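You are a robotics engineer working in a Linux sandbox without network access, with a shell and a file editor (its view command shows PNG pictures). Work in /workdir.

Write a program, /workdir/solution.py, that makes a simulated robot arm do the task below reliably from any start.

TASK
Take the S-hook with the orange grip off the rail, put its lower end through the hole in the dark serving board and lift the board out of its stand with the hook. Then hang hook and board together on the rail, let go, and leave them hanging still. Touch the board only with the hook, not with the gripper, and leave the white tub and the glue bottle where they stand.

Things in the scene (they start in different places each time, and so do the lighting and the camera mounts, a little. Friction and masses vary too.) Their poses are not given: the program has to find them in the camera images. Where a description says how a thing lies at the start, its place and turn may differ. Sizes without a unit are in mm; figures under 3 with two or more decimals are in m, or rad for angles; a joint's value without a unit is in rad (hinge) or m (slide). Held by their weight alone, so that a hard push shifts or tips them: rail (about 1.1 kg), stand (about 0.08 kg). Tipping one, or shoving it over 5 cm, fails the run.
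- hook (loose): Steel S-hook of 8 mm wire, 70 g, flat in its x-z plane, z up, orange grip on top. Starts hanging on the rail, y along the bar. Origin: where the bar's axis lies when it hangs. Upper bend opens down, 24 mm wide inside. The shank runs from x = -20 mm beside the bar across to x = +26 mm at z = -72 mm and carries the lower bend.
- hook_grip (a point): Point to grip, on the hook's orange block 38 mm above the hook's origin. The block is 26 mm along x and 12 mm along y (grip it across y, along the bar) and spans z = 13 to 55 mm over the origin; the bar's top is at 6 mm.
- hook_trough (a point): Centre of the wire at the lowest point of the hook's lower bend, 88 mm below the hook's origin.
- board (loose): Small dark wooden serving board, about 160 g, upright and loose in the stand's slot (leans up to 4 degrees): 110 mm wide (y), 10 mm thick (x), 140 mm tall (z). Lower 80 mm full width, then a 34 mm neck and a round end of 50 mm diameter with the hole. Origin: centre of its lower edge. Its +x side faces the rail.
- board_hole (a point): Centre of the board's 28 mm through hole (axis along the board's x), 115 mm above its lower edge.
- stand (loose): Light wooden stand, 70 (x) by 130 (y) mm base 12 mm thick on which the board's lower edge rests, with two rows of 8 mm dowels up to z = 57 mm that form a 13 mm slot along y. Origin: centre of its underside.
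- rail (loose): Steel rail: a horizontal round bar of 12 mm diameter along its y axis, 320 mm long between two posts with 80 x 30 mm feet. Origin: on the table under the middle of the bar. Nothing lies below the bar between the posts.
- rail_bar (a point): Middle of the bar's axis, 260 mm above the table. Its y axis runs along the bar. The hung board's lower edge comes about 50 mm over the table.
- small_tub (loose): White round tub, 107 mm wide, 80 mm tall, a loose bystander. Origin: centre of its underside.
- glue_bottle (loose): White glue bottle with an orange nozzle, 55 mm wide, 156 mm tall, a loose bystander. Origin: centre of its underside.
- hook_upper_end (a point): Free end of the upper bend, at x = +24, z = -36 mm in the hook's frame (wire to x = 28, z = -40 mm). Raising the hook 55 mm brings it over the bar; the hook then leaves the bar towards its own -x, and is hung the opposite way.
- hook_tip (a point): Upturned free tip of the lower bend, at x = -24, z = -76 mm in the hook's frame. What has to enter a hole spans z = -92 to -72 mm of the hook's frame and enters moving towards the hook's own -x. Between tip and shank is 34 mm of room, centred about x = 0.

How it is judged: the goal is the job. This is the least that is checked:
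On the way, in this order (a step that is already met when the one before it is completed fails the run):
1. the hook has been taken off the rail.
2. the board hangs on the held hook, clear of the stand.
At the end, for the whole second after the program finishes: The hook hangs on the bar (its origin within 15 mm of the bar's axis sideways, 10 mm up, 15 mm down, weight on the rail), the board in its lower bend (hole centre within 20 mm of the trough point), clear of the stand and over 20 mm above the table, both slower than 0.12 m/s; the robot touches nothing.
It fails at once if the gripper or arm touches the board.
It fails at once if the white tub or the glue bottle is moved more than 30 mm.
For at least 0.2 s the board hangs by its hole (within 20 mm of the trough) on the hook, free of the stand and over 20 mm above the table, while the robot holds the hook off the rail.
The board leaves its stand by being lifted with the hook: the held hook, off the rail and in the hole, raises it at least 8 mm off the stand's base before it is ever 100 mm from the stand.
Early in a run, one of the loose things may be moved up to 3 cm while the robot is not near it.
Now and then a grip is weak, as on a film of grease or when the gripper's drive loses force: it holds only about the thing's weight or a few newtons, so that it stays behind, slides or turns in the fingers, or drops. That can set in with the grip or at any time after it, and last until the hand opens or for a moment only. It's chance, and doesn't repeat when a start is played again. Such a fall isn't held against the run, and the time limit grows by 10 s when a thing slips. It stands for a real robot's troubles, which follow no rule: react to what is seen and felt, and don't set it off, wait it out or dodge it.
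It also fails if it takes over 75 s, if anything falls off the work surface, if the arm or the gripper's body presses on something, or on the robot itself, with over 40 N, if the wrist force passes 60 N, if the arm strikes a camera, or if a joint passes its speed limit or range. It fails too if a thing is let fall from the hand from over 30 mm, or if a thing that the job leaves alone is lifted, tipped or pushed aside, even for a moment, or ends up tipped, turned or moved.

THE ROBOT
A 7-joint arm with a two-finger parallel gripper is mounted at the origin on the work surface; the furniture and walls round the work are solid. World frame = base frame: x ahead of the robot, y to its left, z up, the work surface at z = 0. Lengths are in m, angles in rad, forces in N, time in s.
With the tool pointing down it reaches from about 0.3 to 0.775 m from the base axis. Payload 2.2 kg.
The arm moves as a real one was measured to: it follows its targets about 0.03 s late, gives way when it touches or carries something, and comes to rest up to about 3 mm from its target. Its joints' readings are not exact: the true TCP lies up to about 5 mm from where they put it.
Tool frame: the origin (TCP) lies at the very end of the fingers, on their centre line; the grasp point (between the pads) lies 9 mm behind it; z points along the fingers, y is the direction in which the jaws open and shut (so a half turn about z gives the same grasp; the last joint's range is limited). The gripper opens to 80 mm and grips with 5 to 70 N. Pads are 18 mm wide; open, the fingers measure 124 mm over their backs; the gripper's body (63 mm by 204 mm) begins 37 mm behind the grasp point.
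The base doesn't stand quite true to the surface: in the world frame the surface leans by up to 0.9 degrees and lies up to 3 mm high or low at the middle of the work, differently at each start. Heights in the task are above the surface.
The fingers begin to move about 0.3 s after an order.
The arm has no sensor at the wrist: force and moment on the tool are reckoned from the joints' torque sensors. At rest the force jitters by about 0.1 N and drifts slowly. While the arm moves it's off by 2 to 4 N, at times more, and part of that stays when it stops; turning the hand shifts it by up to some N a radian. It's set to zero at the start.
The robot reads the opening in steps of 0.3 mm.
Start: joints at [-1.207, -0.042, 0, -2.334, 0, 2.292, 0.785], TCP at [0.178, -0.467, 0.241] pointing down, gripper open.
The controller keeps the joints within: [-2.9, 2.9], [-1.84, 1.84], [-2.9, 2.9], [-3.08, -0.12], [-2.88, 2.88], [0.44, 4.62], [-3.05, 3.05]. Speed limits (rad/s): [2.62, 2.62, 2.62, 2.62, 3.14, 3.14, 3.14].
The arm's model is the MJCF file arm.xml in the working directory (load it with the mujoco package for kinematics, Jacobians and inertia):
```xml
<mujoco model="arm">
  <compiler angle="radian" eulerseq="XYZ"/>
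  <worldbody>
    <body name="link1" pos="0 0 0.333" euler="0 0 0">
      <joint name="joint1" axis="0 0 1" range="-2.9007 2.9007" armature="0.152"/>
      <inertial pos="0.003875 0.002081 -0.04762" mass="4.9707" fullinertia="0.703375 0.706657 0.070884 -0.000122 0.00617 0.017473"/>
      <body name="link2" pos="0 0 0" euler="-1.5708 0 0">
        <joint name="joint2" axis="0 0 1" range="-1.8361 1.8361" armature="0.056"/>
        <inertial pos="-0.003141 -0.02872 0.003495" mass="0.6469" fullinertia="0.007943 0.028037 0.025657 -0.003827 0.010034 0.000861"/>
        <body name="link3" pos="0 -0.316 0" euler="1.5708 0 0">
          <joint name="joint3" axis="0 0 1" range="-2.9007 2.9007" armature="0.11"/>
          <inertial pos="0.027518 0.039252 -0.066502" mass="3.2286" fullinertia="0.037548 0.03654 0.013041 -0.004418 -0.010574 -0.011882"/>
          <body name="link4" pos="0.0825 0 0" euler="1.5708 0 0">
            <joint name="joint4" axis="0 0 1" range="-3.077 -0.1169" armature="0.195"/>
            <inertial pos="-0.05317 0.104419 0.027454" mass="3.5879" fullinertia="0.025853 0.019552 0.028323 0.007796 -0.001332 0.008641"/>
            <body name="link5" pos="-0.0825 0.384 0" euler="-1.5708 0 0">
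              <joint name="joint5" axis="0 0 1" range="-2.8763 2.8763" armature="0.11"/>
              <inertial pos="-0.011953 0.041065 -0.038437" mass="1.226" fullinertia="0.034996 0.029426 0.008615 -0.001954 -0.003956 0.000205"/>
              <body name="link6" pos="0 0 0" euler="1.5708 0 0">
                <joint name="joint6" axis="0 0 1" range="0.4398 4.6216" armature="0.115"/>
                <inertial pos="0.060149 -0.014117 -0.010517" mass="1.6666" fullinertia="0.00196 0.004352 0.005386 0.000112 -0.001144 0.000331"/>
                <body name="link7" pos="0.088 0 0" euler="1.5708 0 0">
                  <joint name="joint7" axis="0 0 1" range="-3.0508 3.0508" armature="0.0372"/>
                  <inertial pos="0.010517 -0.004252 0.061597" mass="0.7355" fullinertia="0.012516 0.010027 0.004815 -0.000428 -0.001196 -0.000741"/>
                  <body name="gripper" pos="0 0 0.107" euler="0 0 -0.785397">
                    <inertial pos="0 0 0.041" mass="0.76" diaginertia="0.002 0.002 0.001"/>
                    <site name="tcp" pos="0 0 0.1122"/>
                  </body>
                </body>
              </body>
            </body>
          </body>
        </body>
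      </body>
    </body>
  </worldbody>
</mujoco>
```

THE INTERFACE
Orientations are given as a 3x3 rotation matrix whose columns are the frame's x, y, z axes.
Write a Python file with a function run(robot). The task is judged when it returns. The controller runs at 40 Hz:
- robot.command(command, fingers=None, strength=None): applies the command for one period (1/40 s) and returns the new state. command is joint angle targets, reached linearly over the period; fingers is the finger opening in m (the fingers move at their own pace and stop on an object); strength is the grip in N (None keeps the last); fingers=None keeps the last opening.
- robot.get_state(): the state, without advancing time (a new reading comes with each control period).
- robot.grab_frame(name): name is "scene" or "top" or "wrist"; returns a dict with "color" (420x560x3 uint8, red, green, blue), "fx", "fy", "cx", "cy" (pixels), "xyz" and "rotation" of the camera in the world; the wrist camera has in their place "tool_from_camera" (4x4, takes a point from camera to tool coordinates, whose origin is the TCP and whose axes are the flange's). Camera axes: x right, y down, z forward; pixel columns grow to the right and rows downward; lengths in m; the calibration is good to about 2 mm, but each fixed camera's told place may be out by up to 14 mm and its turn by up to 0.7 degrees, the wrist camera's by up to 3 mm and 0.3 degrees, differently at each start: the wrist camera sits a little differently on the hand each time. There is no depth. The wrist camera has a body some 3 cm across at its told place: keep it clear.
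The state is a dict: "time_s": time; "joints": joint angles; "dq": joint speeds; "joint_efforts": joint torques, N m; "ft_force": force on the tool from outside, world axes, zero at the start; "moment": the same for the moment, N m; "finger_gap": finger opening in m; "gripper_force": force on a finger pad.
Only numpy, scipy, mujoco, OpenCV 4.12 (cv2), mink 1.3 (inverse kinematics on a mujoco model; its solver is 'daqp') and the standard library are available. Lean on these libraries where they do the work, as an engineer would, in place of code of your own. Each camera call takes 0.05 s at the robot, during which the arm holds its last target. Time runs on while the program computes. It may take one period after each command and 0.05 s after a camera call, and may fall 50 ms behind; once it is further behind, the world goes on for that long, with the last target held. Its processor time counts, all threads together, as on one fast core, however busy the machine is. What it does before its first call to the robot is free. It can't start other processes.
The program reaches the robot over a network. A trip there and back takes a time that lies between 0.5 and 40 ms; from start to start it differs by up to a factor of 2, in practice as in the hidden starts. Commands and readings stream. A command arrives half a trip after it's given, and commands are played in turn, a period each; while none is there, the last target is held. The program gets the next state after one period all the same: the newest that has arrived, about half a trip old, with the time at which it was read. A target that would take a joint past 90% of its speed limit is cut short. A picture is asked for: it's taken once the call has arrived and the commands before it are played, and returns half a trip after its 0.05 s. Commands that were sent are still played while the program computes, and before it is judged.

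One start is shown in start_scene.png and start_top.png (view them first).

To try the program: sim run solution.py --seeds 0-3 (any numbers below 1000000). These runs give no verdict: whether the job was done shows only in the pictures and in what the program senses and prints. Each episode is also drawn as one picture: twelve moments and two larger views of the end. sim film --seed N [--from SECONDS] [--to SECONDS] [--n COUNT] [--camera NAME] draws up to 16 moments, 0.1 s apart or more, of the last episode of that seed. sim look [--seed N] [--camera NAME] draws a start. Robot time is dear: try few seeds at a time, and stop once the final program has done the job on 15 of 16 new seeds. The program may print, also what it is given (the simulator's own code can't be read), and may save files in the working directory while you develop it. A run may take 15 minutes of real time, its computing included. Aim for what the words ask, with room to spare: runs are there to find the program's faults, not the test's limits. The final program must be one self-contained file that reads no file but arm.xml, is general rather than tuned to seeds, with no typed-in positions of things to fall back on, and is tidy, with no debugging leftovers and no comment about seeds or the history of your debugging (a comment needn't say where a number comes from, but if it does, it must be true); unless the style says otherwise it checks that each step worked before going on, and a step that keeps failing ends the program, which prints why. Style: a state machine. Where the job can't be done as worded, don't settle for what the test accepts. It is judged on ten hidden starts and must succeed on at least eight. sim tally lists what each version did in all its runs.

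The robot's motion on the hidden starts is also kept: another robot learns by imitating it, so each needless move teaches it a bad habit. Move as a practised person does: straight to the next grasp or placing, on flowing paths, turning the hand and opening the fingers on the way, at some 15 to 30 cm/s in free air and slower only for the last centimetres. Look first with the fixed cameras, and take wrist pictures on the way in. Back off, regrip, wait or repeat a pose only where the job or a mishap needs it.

View /workdir/start_scene.png

View /workdir/start_top.png

```bash
cd /workdir; ls -la; sim --help; sim run --help; sim look --help; sim film --help; nproc; python -c "import sys; print(sys.version)"
```

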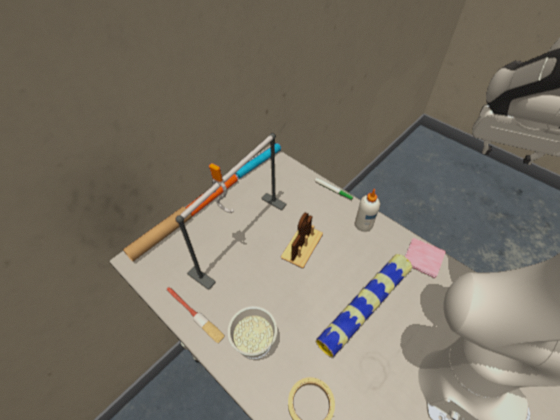

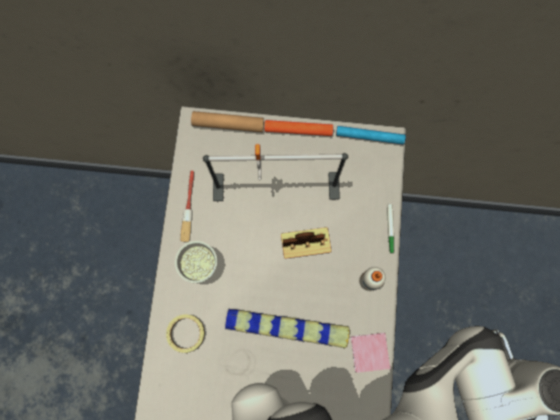

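```text
total 560
drwxr-xr-x  3 agent agent   4096 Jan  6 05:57 .
drwxr-xr-x 23 root  root    4096 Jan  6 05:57 ..
-rw-r--r--  1 agent agent   2535 Jan  1  1970 arm.xml
drwxr-xr-x  2 agent agent   4096 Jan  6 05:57 pics
-rw-r--r--  1 agent agent 302307 Jan  1  1970 start_scene.png
-rw-r--r--  1 agent agent 251893 Jan  1  1970 start_top.png
usage: sim [-h] {run,look,film,tally} ...

positional arguments:
  {run,look,film,tally}

options:
  -h, --help            show this help message and exit
usage: sim run [-h] [--seeds SEEDS] [--film] program

positional arguments:
  program

options:
  -h, --help     show this help message and exit
  --seeds SEEDS
  --film
usage: sim look [-h] [--seed SEED] [--camera CAMERA]

options:
  -h, --help       show this help message and exit
  --seed SEED
  --camera CAMERA
usage: sim film [-h] [--seed SEED] [--from START] [--to STOP] [--n N]
                [--camera CAMERA]

options:
  -h, --help       show this help message and exit
  --seed SEED
  --from START
  --to STOP
  --n N
  --camera CAMERA
4
3.13.15 (main, Aug  5 2026, 12:25:43) [GCC 15.3.0]
```

```bash
cd /workdir; ls pics; for s in 0 1 2; do sim look --seed $s; done; sim look --seed 0 --camera wrist; ls pics; sim tally; pip list 2>/dev/null | head -50
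```

```text
picture: /workdir/pics/look_1.png
picture: /workdir/pics/look_2.png
picture: /workdir/pics/look_3.png
picture: /workdir/pics/look_4.png
look_1.png
look_2.png
look_3.png
look_4.png
no runs yet
```

View /workdir/pics/look_1.png

View /workdir/pics/look_2.png

View /workdir/pics/look_3.png

View /workdir/pics/look_4.png

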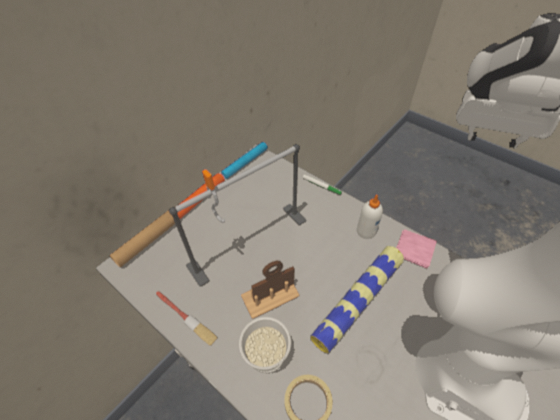

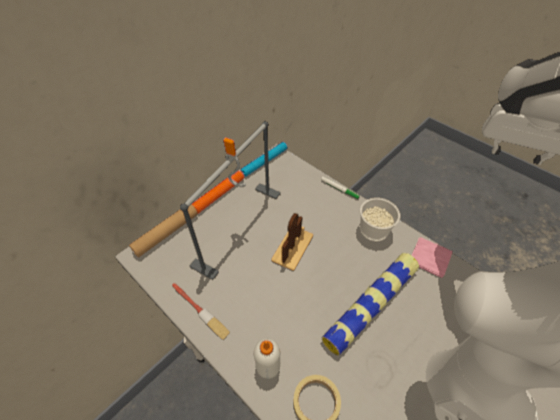

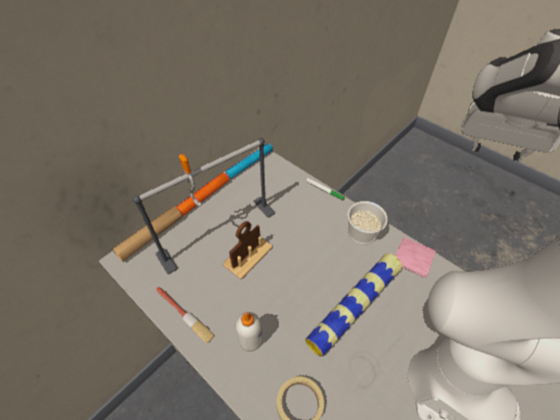

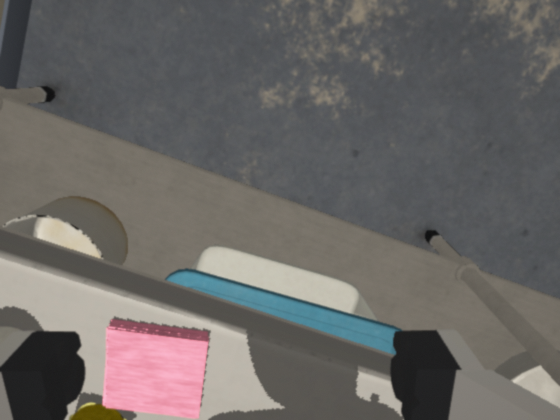

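```bash
cd /workdir; mkdir -p dev data; cat > dev/grab.py <<'E'
import pickle, os, time, numpy as np
def run(robot):
    d={n:robot.grab_frame(n) for n in ("scene","top","wrist")}
    d['state']=robot.get_state()
    k=len([f for f in os.listdir('data') if f.startswith('start')])
    pickle.dump(d,open(f'data/start_{k}_{os.getpid()}.pkl','wb'))
    np.set_printoptions(precision=4,suppress=True)
    print(k,os.getcwd())
    for n in ("scene","top","wrist"):
        print(n,{a:b for a,b in d[n].items() if a!='color'})
    print(d['state'])
E
sim run dev/grab.py --seeds 0-1; ls data pics
```

```text
seed 0: ran (1.45 s)
  peaks (forces smoothed over 0.04 s; joint_speed as a share of its limit): {'wrist_N': 0.05, 'joint_speed': 0.0}
  printed:
    0 /workdir
    scene {'fx': 357.2590026747634, 'fy': 357.2590026747634, 'cx': 278.59196245201906, 'cy': 207.22167936785095, 'xyz': array([0.134 , 0.3755, 0.8401]), 'rotation': array([[-0.774 , -0.4855,  0.4064],
           [-0.6327,  0.6158, -0.4695],
           [-0.0223, -0.6205, -0.7839]])}
    top {'fx': 554.9161063687014, 'fy': 554.9161063687014, 'cx': 282.17109539163744, 'cy': 209.0834867552071, 'xyz': array([0.2399, 0.0091, 1.4767]), 'rotation': array([[-0.01  , -0.9782,  0.2072],
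           [-0.9999,  0.0114,  0.0056],
           [-0.0079, -0.2071, -0.9783]])}
    wrist {'fx': 418.1281559643071, 'fy': 418.1281559643071, 'cx': 275.34675634393676, 'cy': 209.65982681471826, 'tool_from_camera': array([[ 0.    , -0.9493, -0.3145,  0.0678],
           [ 1.    ,  0.    ,  0.0001,  0.0111],
           [-0.0001, -0.3145,  0.9493, -0.0917],
           [ 0.    ,  0.    ,  0.    ,  1.    ]])}
    {'time_s': 0.15, 'joints': array([-1.2071, -0.0419,  0.0001, -2.3359,  0.    ,  2.2921,  0.7854]), 'dq': array([-0.001 , -0.0002, -0.0014, -0.0001,  0.0005, -0.    , -0.0011]), 'joint_efforts': array([  0.0185, -26.8698,  -0.116 ,  21.6982,   0.4192,   2.5755,
             0.0682]), 'ft_force': array([ 0.0476, -0.0166, -0.0072]), 'moment': array([-0.0184, -0.015 ,  0.001 ]), 'gripper_force': 0.0, 'finger_gap': 0.08059999999999999}
seed 1: ran (1.46 s)
  peaks (forces smoothed over 0.04 s; joint_speed as a share of its limit): {'wrist_N': 0.05, 'joint_speed': 0.0}
  printed:
    1 /workdir
    scene {'fx': 357.2590026747634, 'fy': 357.2590026747634, 'cx': 278.59196245201906, 'cy': 207.22167936785095, 'xyz': array([0.1637, 0.4039, 0.833 ]), 'rotation': array([[-0.726 , -0.5377,  0.4286],
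           [-0.6877,  0.5656, -0.4552],
           [ 0.0023, -0.6252, -0.7804]])}
    top {'fx': 554.9161063687014, 'fy': 554.9161063687014, 'cx': 282.17109539163744, 'cy': 209.0834867552071, 'xyz': array([0.2476, 0.015 , 1.4661]), 'rotation': array([[-0.0187, -0.9849,  0.1719],
           [-0.9998,  0.0186, -0.0023],
           [-0.0009, -0.172 , -0.9851]])}
    wrist {'fx': 418.1281559643071, 'fy': 418.1281559643071, 'cx': 275.34675634393676, 'cy': 209.65982681471826, 'tool_from_camera': array([[ 0.    , -0.9493, -0.3145,  0.0678],
           [ 1.    ,  0.    ,  0.0001,  0.0111],
           [-0.0001, -0.3145,  0.9493, -0.0917],
           [ 0.    ,  0.    ,  0.    ,  1.    ]])}
    {'time_s': 0.1583, 'joints': array([-1.2071, -0.0419,  0.0001, -2.3359,  0.    ,  2.2922,  0.7854]), 'dq': array([ 0.0007,  0.0002,  0.0014,  0.0012, -0.0008,  0.    ,  0.0015]), 'joint_efforts': array([  0.4465, -27.0963,   0.2902,  21.561 ,   0.4396,   2.6118,
             0.0378]), 'ft_force': array([-0.039 ,  0.0368, -0.0069]), 'moment': array([-0.0007,  0.0001,  0.0017]), 'gripper_force': 0.0, 'finger_gap': 0.08059999999999999}
2 run
data:
start_0_954.pkl
start_1_955.pkl

pics:
look_1.png
look_2.png
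look_3.png
look_4.png
```

```bash
cd /workdir; sed -i '/np.set_print/,$d' dev/grab.py; sim run dev/grab.py --seeds 2-11 | grep -c ran; ls data
cat > dev/mont.py <<'E'
import pickle,glob,cv2,numpy as np,re
fs=sorted(glob.glob('data/start_*'),key=lambda f:int(f.split('_')[1]))
for cam,(x0,x1,y0,y1) in (('top',(150,430,80,330)),('scene',(110,420,100,390))):
    ims=[cv2.resize(pickle.load(open(f,'rb'))[cam]['color'][y0:y1,x0:x1,::-1],None,fx=1.6,fy=1.6,interpolation=cv2.INTER_CUBIC) for f in fs]
    cv2.imwrite(f'pics/m_{cam}.png',np.vstack([np.hstack(ims[i:i+4]) for i in range(0,12,4)]))
E
python dev/mont.py
```

View /workdir/pics/m_top.png

View /workdir/pics/m_scene.png

```text
10
start_0_954.pkl
start_10_1058.pkl
start_11_1061.pkl
start_1_955.pkl
start_2_993.pkl
start_3_996.pkl
start_4_995.pkl
start_5_997.pkl
start_6_1026.pkl
start_7_1029.pkl
start_8_1032.pkl
start_9_1040.pkl
```

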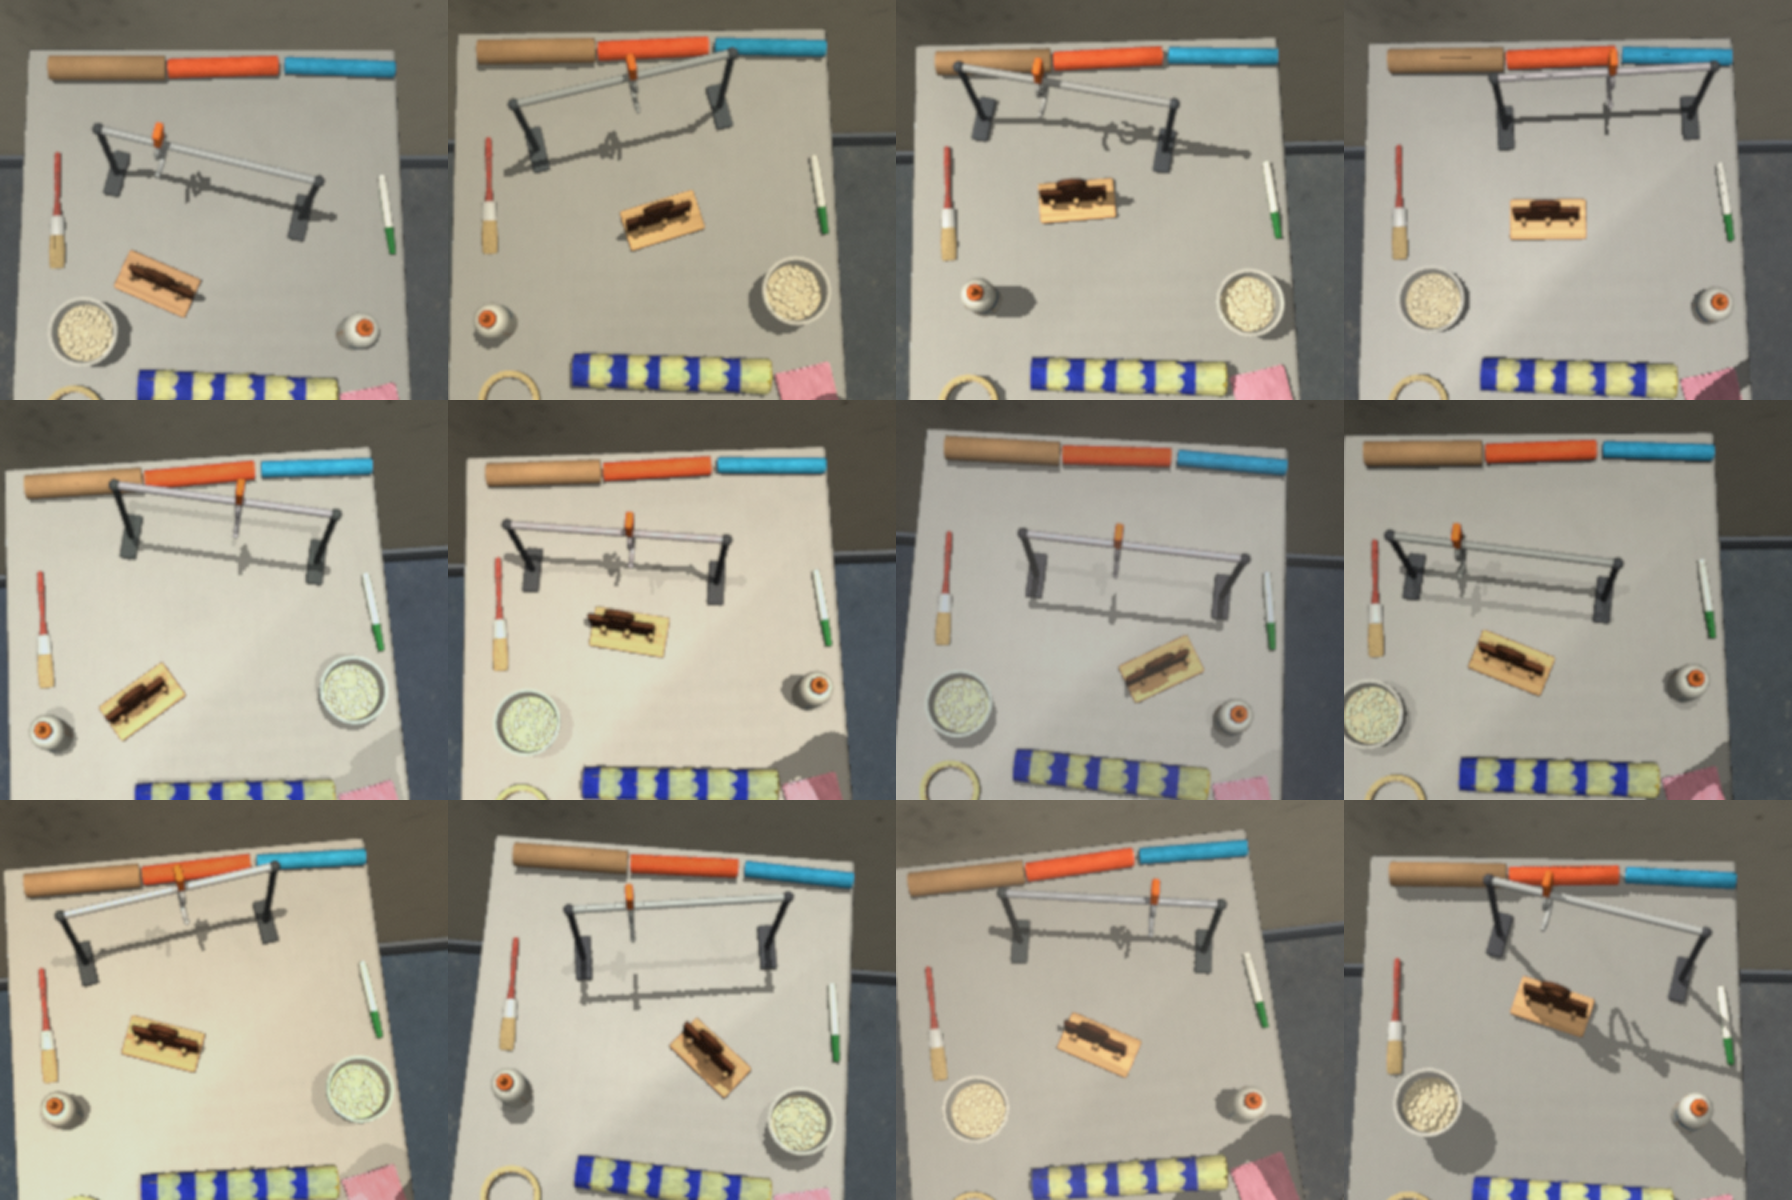

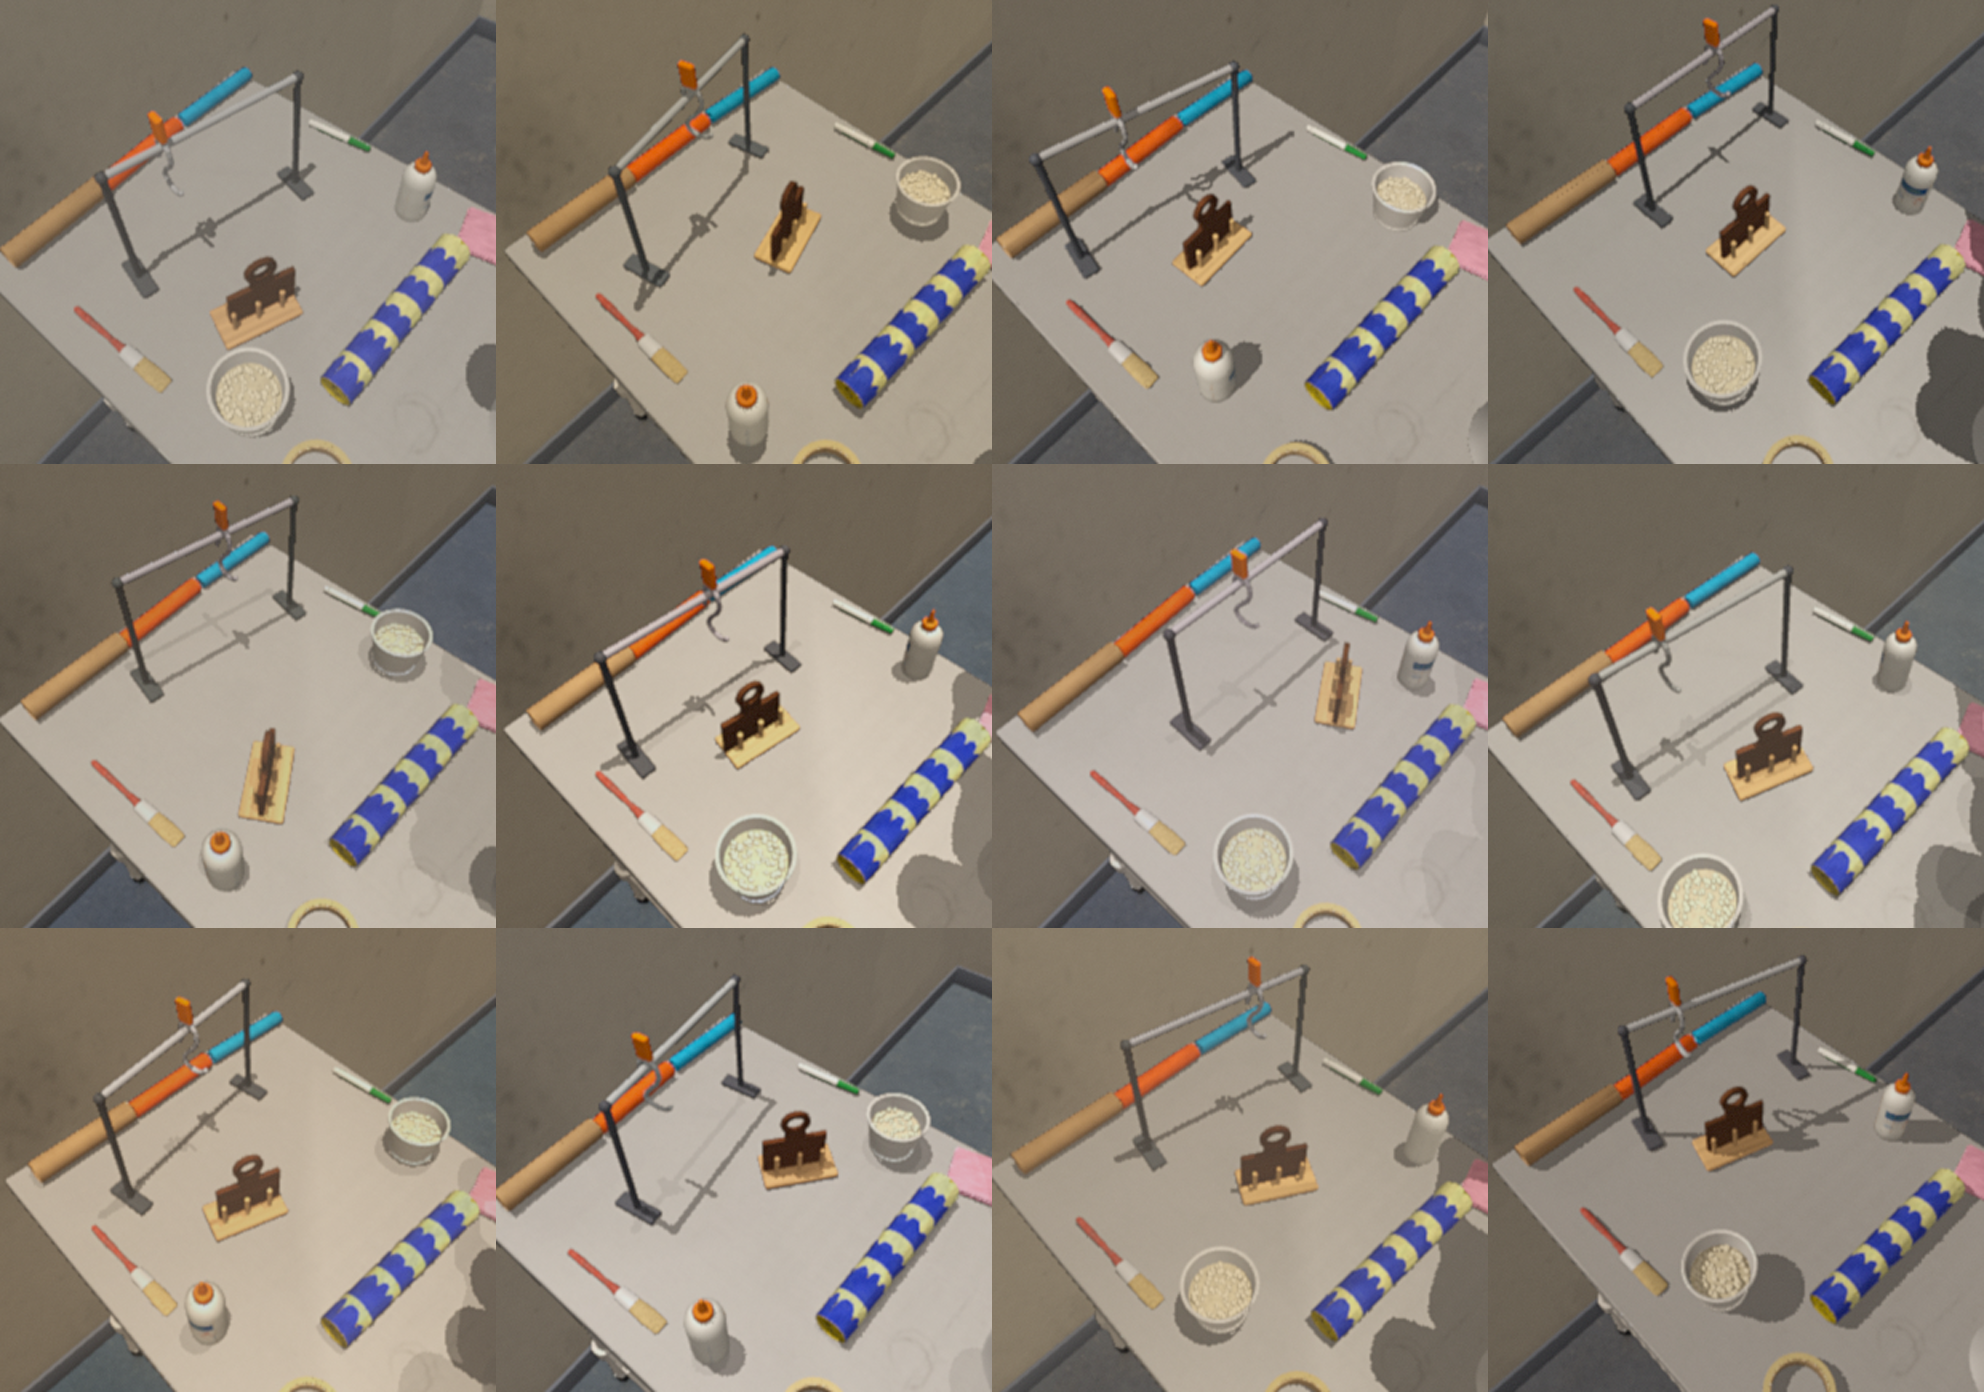

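```bash
cd /workdir; cat > dev/chan.py <<'E'
import pickle,glob,cv2,numpy as np,re
fs=sorted(glob.glob('data/start_*'),key=lambda f:int(f.split('_')[1]))
rows=[]
for k in (0,3,6,8,10,11):
    d=pickle.load(open(fs[k],'rb'))
    row=[]
    for cam,(x0,x1,y0,y1) in (('top',(150,430,80,330)),('scene',(110,390,110,360))):
        im=d[cam]['color'][y0:y1,x0:x1].astype(np.float32)+4
        g=np.median(im[100:200,80:200].reshape(-1,3),0); print(k,cam,g)
        L=np.log(im/g)
        row+= [np.clip(128+L.mean(2)*100,0,255),np.clip(64+(L[...,0]-L[...,1])*250,0,255),np.clip(64+(L[...,1]-L[...,2])*150,0,255)]
    rows.append(np.hstack(row))
cv2.imwrite('pics/chan.png',np.vstack(rows).astype(np.uint8))
E
python dev/chan.py
```

View /workdir/pics/chan.png

```text
0 top [183. 179. 166.]
0 scene [171. 164. 154.]
3 top [193. 189. 177.]
3 scene [169. 163. 153.]
6 top [185. 182. 172.]
6 scene [191. 182. 175.]
8 top [223. 212. 187.]
8 scene [197. 183. 163.]
10 top [192. 185. 170.]
10 scene [175. 164. 148.]
11 top [177. 173. 161.]
11 scene [154. 145. 135.]
```

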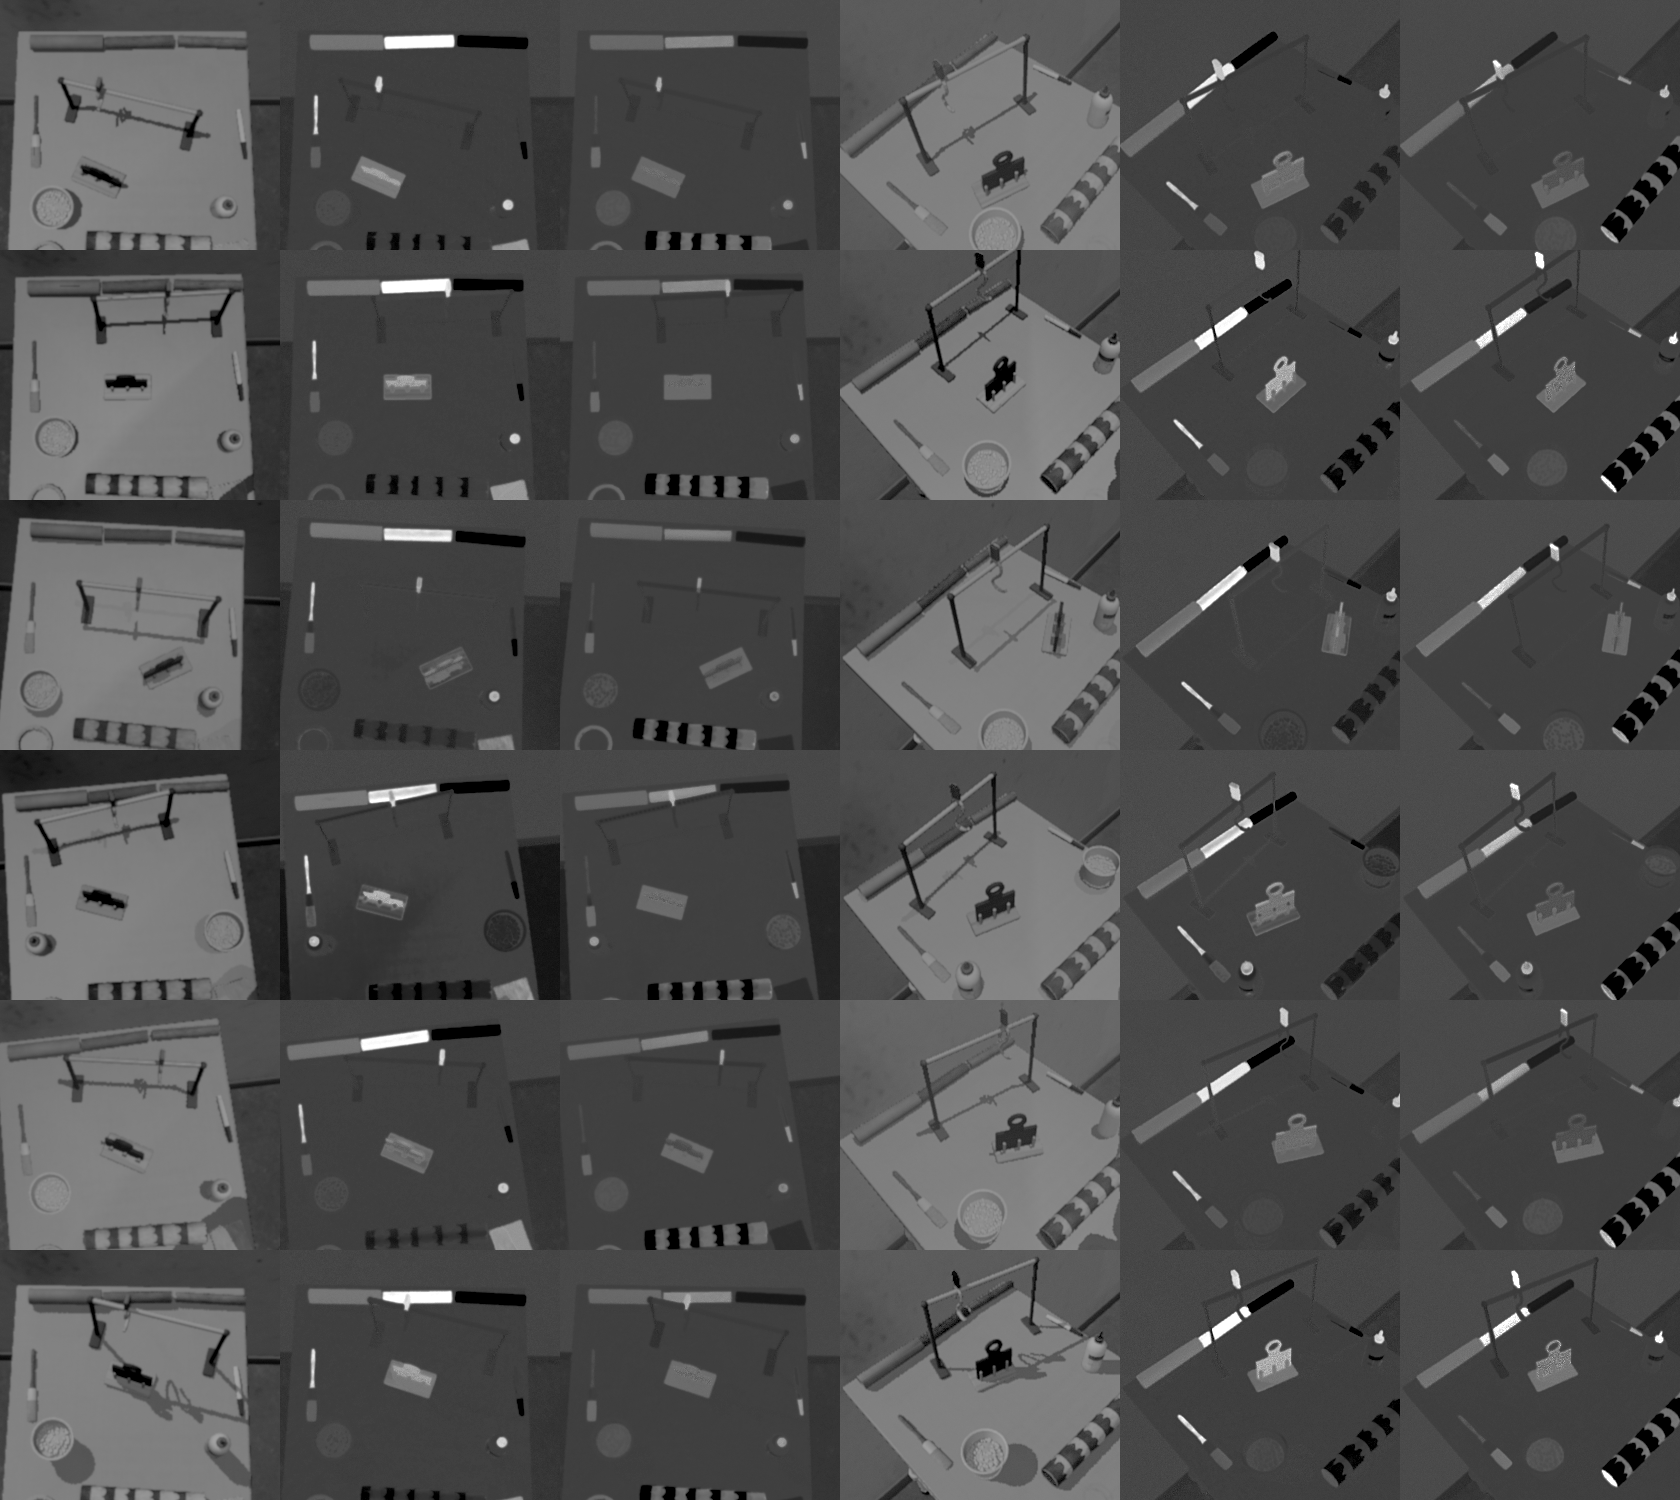

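```bash
cd /workdir; cat > dev/coarse.py <<'E'
import cv2, numpy as np
from scipy.spatial.transform import Rotation
BAR_Z=0.26; POST_Y=0.16
def pose(p, R=np.eye(3)):
    T=np.eye(4); T[:3,:3]=R; T[:3,3]=p; return T
def rotz(a): return Rotation.from_rotvec([0,0,a]).as_matrix()
def apply(T,p): return np.asarray(p)@T[:3,:3].T+T[:3,3]
class View:
    def __init__(s,frame,T):
        s.T=T; s.f=np.array([frame['fx'],frame['fy']]); s.c=np.array([frame['cx'],frame['cy']])
        s.rgb=frame['color'].astype(np.float32)
        L=np.log(s.rgb+4)
        s.lum=L.mean(2); s.warm=L[...,0]-L[...,2]; s.red=L[...,0]-L[...,1]
    def project(s,p):
        q=(p-s.T[:3,3])@s.T[:3,:3]
        return q[...,:2]/np.maximum(q[...,2:],1e-3)*s.f+s.c
    def on_plane(s,uv,z):
        d=np.concatenate([(uv-s.c)/s.f,np.ones(uv.shape[:-1]+(1,))],-1)@s.T[:3,:3].T
        return s.T[:3,3]+d*((z-s.T[2,3])/d[...,2:])
    def at(s,img,p):
        return sample(img,s.project(p))
def sample(img,uv):
    m=uv.reshape(-1,uv.shape[-2],2).astype(np.float32)
    return cv2.remap(img,m,None,cv2.INTER_LINEAR,borderMode=cv2.BORDER_REPLICATE).reshape(uv.shape[:-1]+img.shape[2:])
STEP=0.003
GRID=np.stack(np.meshgrid(np.arange(0.25,0.85,STEP),np.arange(-0.4,0.4,STEP),[0.],indexing='ij'),-1)[:,:,0]
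def find_rail(v):
    ridge=cv2.morphologyEx(v.lum,cv2.MORPH_BLACKHAT,np.ones((13,13),np.uint8))
    ridge=np.sqrt(np.minimum(ridge,1.0))
    score=np.mean([v.at(ridge,GRID+[0,0,z]) for z in np.linspace(0.01,BAR_Z,14)],0)
    peaks=np.argwhere((score==cv2.dilate(score,np.ones((7,7),np.uint8)))&(score>0.4))
    best=None
    for a in peaks:
        for b in peaks:
            d=GRID[tuple(b)]-GRID[tuple(a)]
            if d[1]>abs(d[0]) and abs(np.linalg.norm(d)-2*POST_Y)<0.025:
                s=min(score[tuple(a)],score[tuple(b)])
                if best is None or s>best[0]: best=(s,GRID[tuple(a)]+d/2,np.arctan2(-d[0],d[1]),np.linalg.norm(d))
    return best
def find_stand(v):
    G=GRID+[0,0,0.012]
    warm,lum=v.at(v.warm,G),v.at(v.lum,G)
    mid=(slice(30,150),slice(70,200))
    m=(warm-np.median(warm[mid])>0.2).astype(np.uint8)
    m=cv2.morphologyEx(m,cv2.MORPH_CLOSE,np.ones((3,3),np.uint8))
    out=[]
    for c in cv2.findContours(m,cv2.RETR_EXTERNAL,cv2.CHAIN_APPROX_NONE)[0]:
        (j,i),(w,h),a=cv2.minAreaRect(c)
        if w<h: w,h,a=h,w,a+90
        err=np.hypot(w*STEP-0.13,h*STEP-0.07)
        if err<0.04:
            inside=lum[cv2.drawContours(np.zeros_like(m),[c],0,1,-1)>0]
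            out.append((err,np.subtract(*np.percentile(inside,[75,8])),GRID[0,0]+[i*STEP,j*STEP,0],(-a+90)%180-90))
    return sorted(out,key=lambda o:o[0])
def orange(v):
    r,g,b=np.moveaxis(v.rgb,2,0)
    hue=(g-b)/np.maximum(r-b,1); sat=(r-b)/(r+10)
    return hue,sat
if __name__=='__main__':
    import pickle,glob,time
    np.set_printoptions(precision=3,suppress=True)
    for f in sorted(glob.glob('data/start_*'),key=lambda f:int(f.split('_')[1])):
        d=pickle.load(open(f,'rb')); print(f)
        for n in ('top','scene'):
            t=time.time()
            v=View(d[n],pose(d[n]['xyz'],d[n]['rotation']))
            r=find_rail(v)
            print(' ',n,r and (round(float(r[0]),2),r[1],round(np.degrees(r[2]),1),round(r[3],3)),[(round(e,3),round(float(c),2),p,round(a)) for e,c,p,a in find_stand(v)][:2] if n=='top' else '',round(time.time()-t,3))
            if r:
                T=pose(r[1],rotz(r[2])); ys=np.arange(-.14,.14,.002)
                P=apply(T,np.c_[0*ys,ys,0*ys+.298]); hue,sat=orange(v)
                o=cv2.GaussianBlur(((hue>.3)&(hue<.65)&(sat>.6)).astype(np.float32),(0,0),2)
                s=v.at(o,P); k=s.argmax(); print('     hook',round(ys[k],3),s[k].round(2),v.at(hue,P)[k].round(2),v.at(sat,P)[k].round(2),P[k])
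E
python dev/coarse.py
```

```text
data/start_0_954.pkl
  top (0.99, array([0.571, 0.025, 0.   ]), np.float64(-15.2), np.float64(0.32)) [(np.float64(0.001), 1.25, array([0.422, 0.11 , 0.   ]), -24)] 0.054
     hook 0.068 0.78 0.38 0.74 [0.589 0.09  0.298]
  scene (0.86, array([0.549, 0.028, 0.   ]), np.float64(-16.3), np.float64(0.309))  0.036
     hook 0.062 0.98 0.41 0.7 [0.566 0.087 0.298]
data/start_1_955.pkl
  top (0.99, array([0.637, 0.062, 0.   ]), np.float64(12.2), np.float64(0.313)) [(np.float64(0.001), 1.7, array([0.48 , 0.009, 0.   ]), 16)] 0.039
     hook -0.016 0.59 0.38 0.73 [0.64  0.046 0.298]
  scene (0.93, array([0.642, 0.061, 0.   ]), np.float64(12.0), np.float64(0.304))  0.038
     hook -0.014 0.93 0.47 0.93 [0.644 0.047 0.298]
data/start_2_993.pkl
  top (0.98, array([0.667, 0.064, 0.   ]), np.float64(-11.8), np.float64(0.322)) [(np.float64(0.004), 1.76, array([0.551, 0.062, 0.   ]), 3)] 0.037
     hook 0.038 0.82 0.37 0.75 [0.675 0.101 0.298]
  scene (0.91, array([0.63 , 0.085, 0.   ]), np.float64(-13.1), np.float64(0.305))  0.035
     hook 0.034 0.89 0.5 0.94 [0.637 0.118 0.298]
data/start_3_996.pkl
  top (0.98, array([ 0.669, -0.071,  0.   ]), np.float64(1.6), np.float64(0.315)) [(np.float64(0.004), 1.64, array([0.503, 0.014, 0.   ]), 0)] 0.036
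     hook -0.012 0.72 0.36 0.75 [ 0.669 -0.083  0.298]
  scene (0.94, array([ 0.661, -0.044,  0.   ]), np.float64(2.2), np.float64(0.309))  0.035
     hook -0.014 0.94 0.45 0.87 [ 0.662 -0.058  0.298]
data/start_4_995.pkl
  top (1.0, array([ 0.636, -0.028,  0.   ]), np.float64(-13.0), np.float64(0.308)) [(np.float64(0.003), 1.6, array([0.396, 0.123, 0.   ]), 31)] 0.037
     hook -0.02 0.41 0.37 0.71 [ 0.631 -0.047  0.298]
  scene (0.88, array([ 0.649, -0.023,  0.   ]), np.float64(-13.4), np.float64(0.311))  0.034
     hook -0.02 0.84 0.38 0.72 [ 0.644 -0.043  0.298]
data/start_5_997.pkl
  top (0.99, array([0.592, 0.059, 0.   ]), np.float64(-6.6), np.float64(0.314)) [(np.float64(0.006), 1.84, array([0.498, 0.059, 0.   ]), -12)] 0.039
     hook -0.022 0.6 0.4 0.74 [0.589 0.037 0.298]
  scene (0.98, array([0.598, 0.071, 0.   ]), np.float64(-7.8), np.float64(0.309))  0.035
     hook -0.022 0.92 0.45 0.92 [0.595 0.049 0.298]
data/start_6_1026.pkl
  top (0.99, array([ 0.559, -0.037,  0.   ]), np.float64(-3.2), np.float64(0.319)) [(np.float64(0.001), 0.85, array([ 0.421, -0.101,  0.   ]), 28)] 0.037
     hook 0.024 0.05 0.37 0.54 [ 0.56  -0.013  0.298]
  scene (0.88, array([ 0.571, -0.025,  0.   ]), np.float64(-4.4), np.float64(0.313))  0.034
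     hook 0.022 0.92 0.4 0.72 [ 0.573 -0.003  0.298]
data/start_7_1029.pkl
  top (0.99, array([0.553, 0.056, 0.   ]), np.float64(-7.5), np.float64(0.321)) [(np.float64(0.0), 1.42, array([0.431, 0.054, 0.   ]), -23)] 0.037
     hook 0.062 0.76 0.46 0.72 [0.561 0.117 0.298]
  scene (0.96, array([0.535, 0.068, 0.   ]), np.float64(-11.3), np.float64(0.306))  0.036
     hook 0.058 0.99 0.4 0.7 [0.546 0.125 0.298]
data/start_8_1032.pkl
  top (0.99, array([0.661, 0.04 , 0.   ]), np.float64(7.6), np.float64(0.318)) [(np.float64(0.002), 1.6, array([0.488, 0.076, 0.   ]), -20)] 0.038
     hook -0.02 0.64 0.39 0.75 [0.664 0.02  0.298]
  scene (0.89, array([0.66 , 0.052, 0.   ]), np.float64(10.3), np.float64(0.32))  0.035
     hook -0.018 0.73 0.42 0.79 [0.663 0.034 0.298]
data/start_9_1040.pkl
  top (1.0, array([0.643, 0.008, 0.   ]), np.float64(8.7), np.float64(0.316)) [(np.float64(0.004), 1.66, array([ 0.469, -0.061,  0.   ]), -40)] 0.038
     hook 0.072 0.46 0.38 0.72 [0.632 0.079 0.298]
  scene (0.98, array([0.616, 0.022, 0.   ]), np.float64(6.8), np.float64(0.305))  0.037
     hook 0.068 0.96 0.46 0.88 [0.608 0.089 0.298]
data/start_10_1058.pkl
  top (0.88, array([ 0.634, -0.034,  0.   ]), np.float64(-10.9), np.float64(0.318)) [(np.float64(0.003), 1.0, array([0.467, 0.011, 0.   ]), -30)] 0.038
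     hook -0.064 0.57 0.35 0.71 [ 0.622 -0.097  0.298]
  scene (0.78, array([ 0.633, -0.025,  0.   ]), np.float64(-13.0), np.float64(0.308))  0.035
     hook -0.062 0.86 0.39 0.69 [ 0.619 -0.085  0.298]
data/start_11_1061.pkl
  top (0.98, array([ 0.622, -0.046,  0.   ]), np.float64(-12.2), np.float64(0.313)) [(np.float64(0.006), 1.39, array([0.541, 0.015, 0.   ]), -17)] 0.038
     hook 0.074 0.62 0.38 0.72 [0.638 0.026 0.298]
  scene (0.9, array([ 0.625, -0.037,  0.   ]), np.float64(-12.2), np.float64(0.313))  0.036
     hook 0.074 0.85 0.47 0.93 [0.641 0.035 0.298]
```

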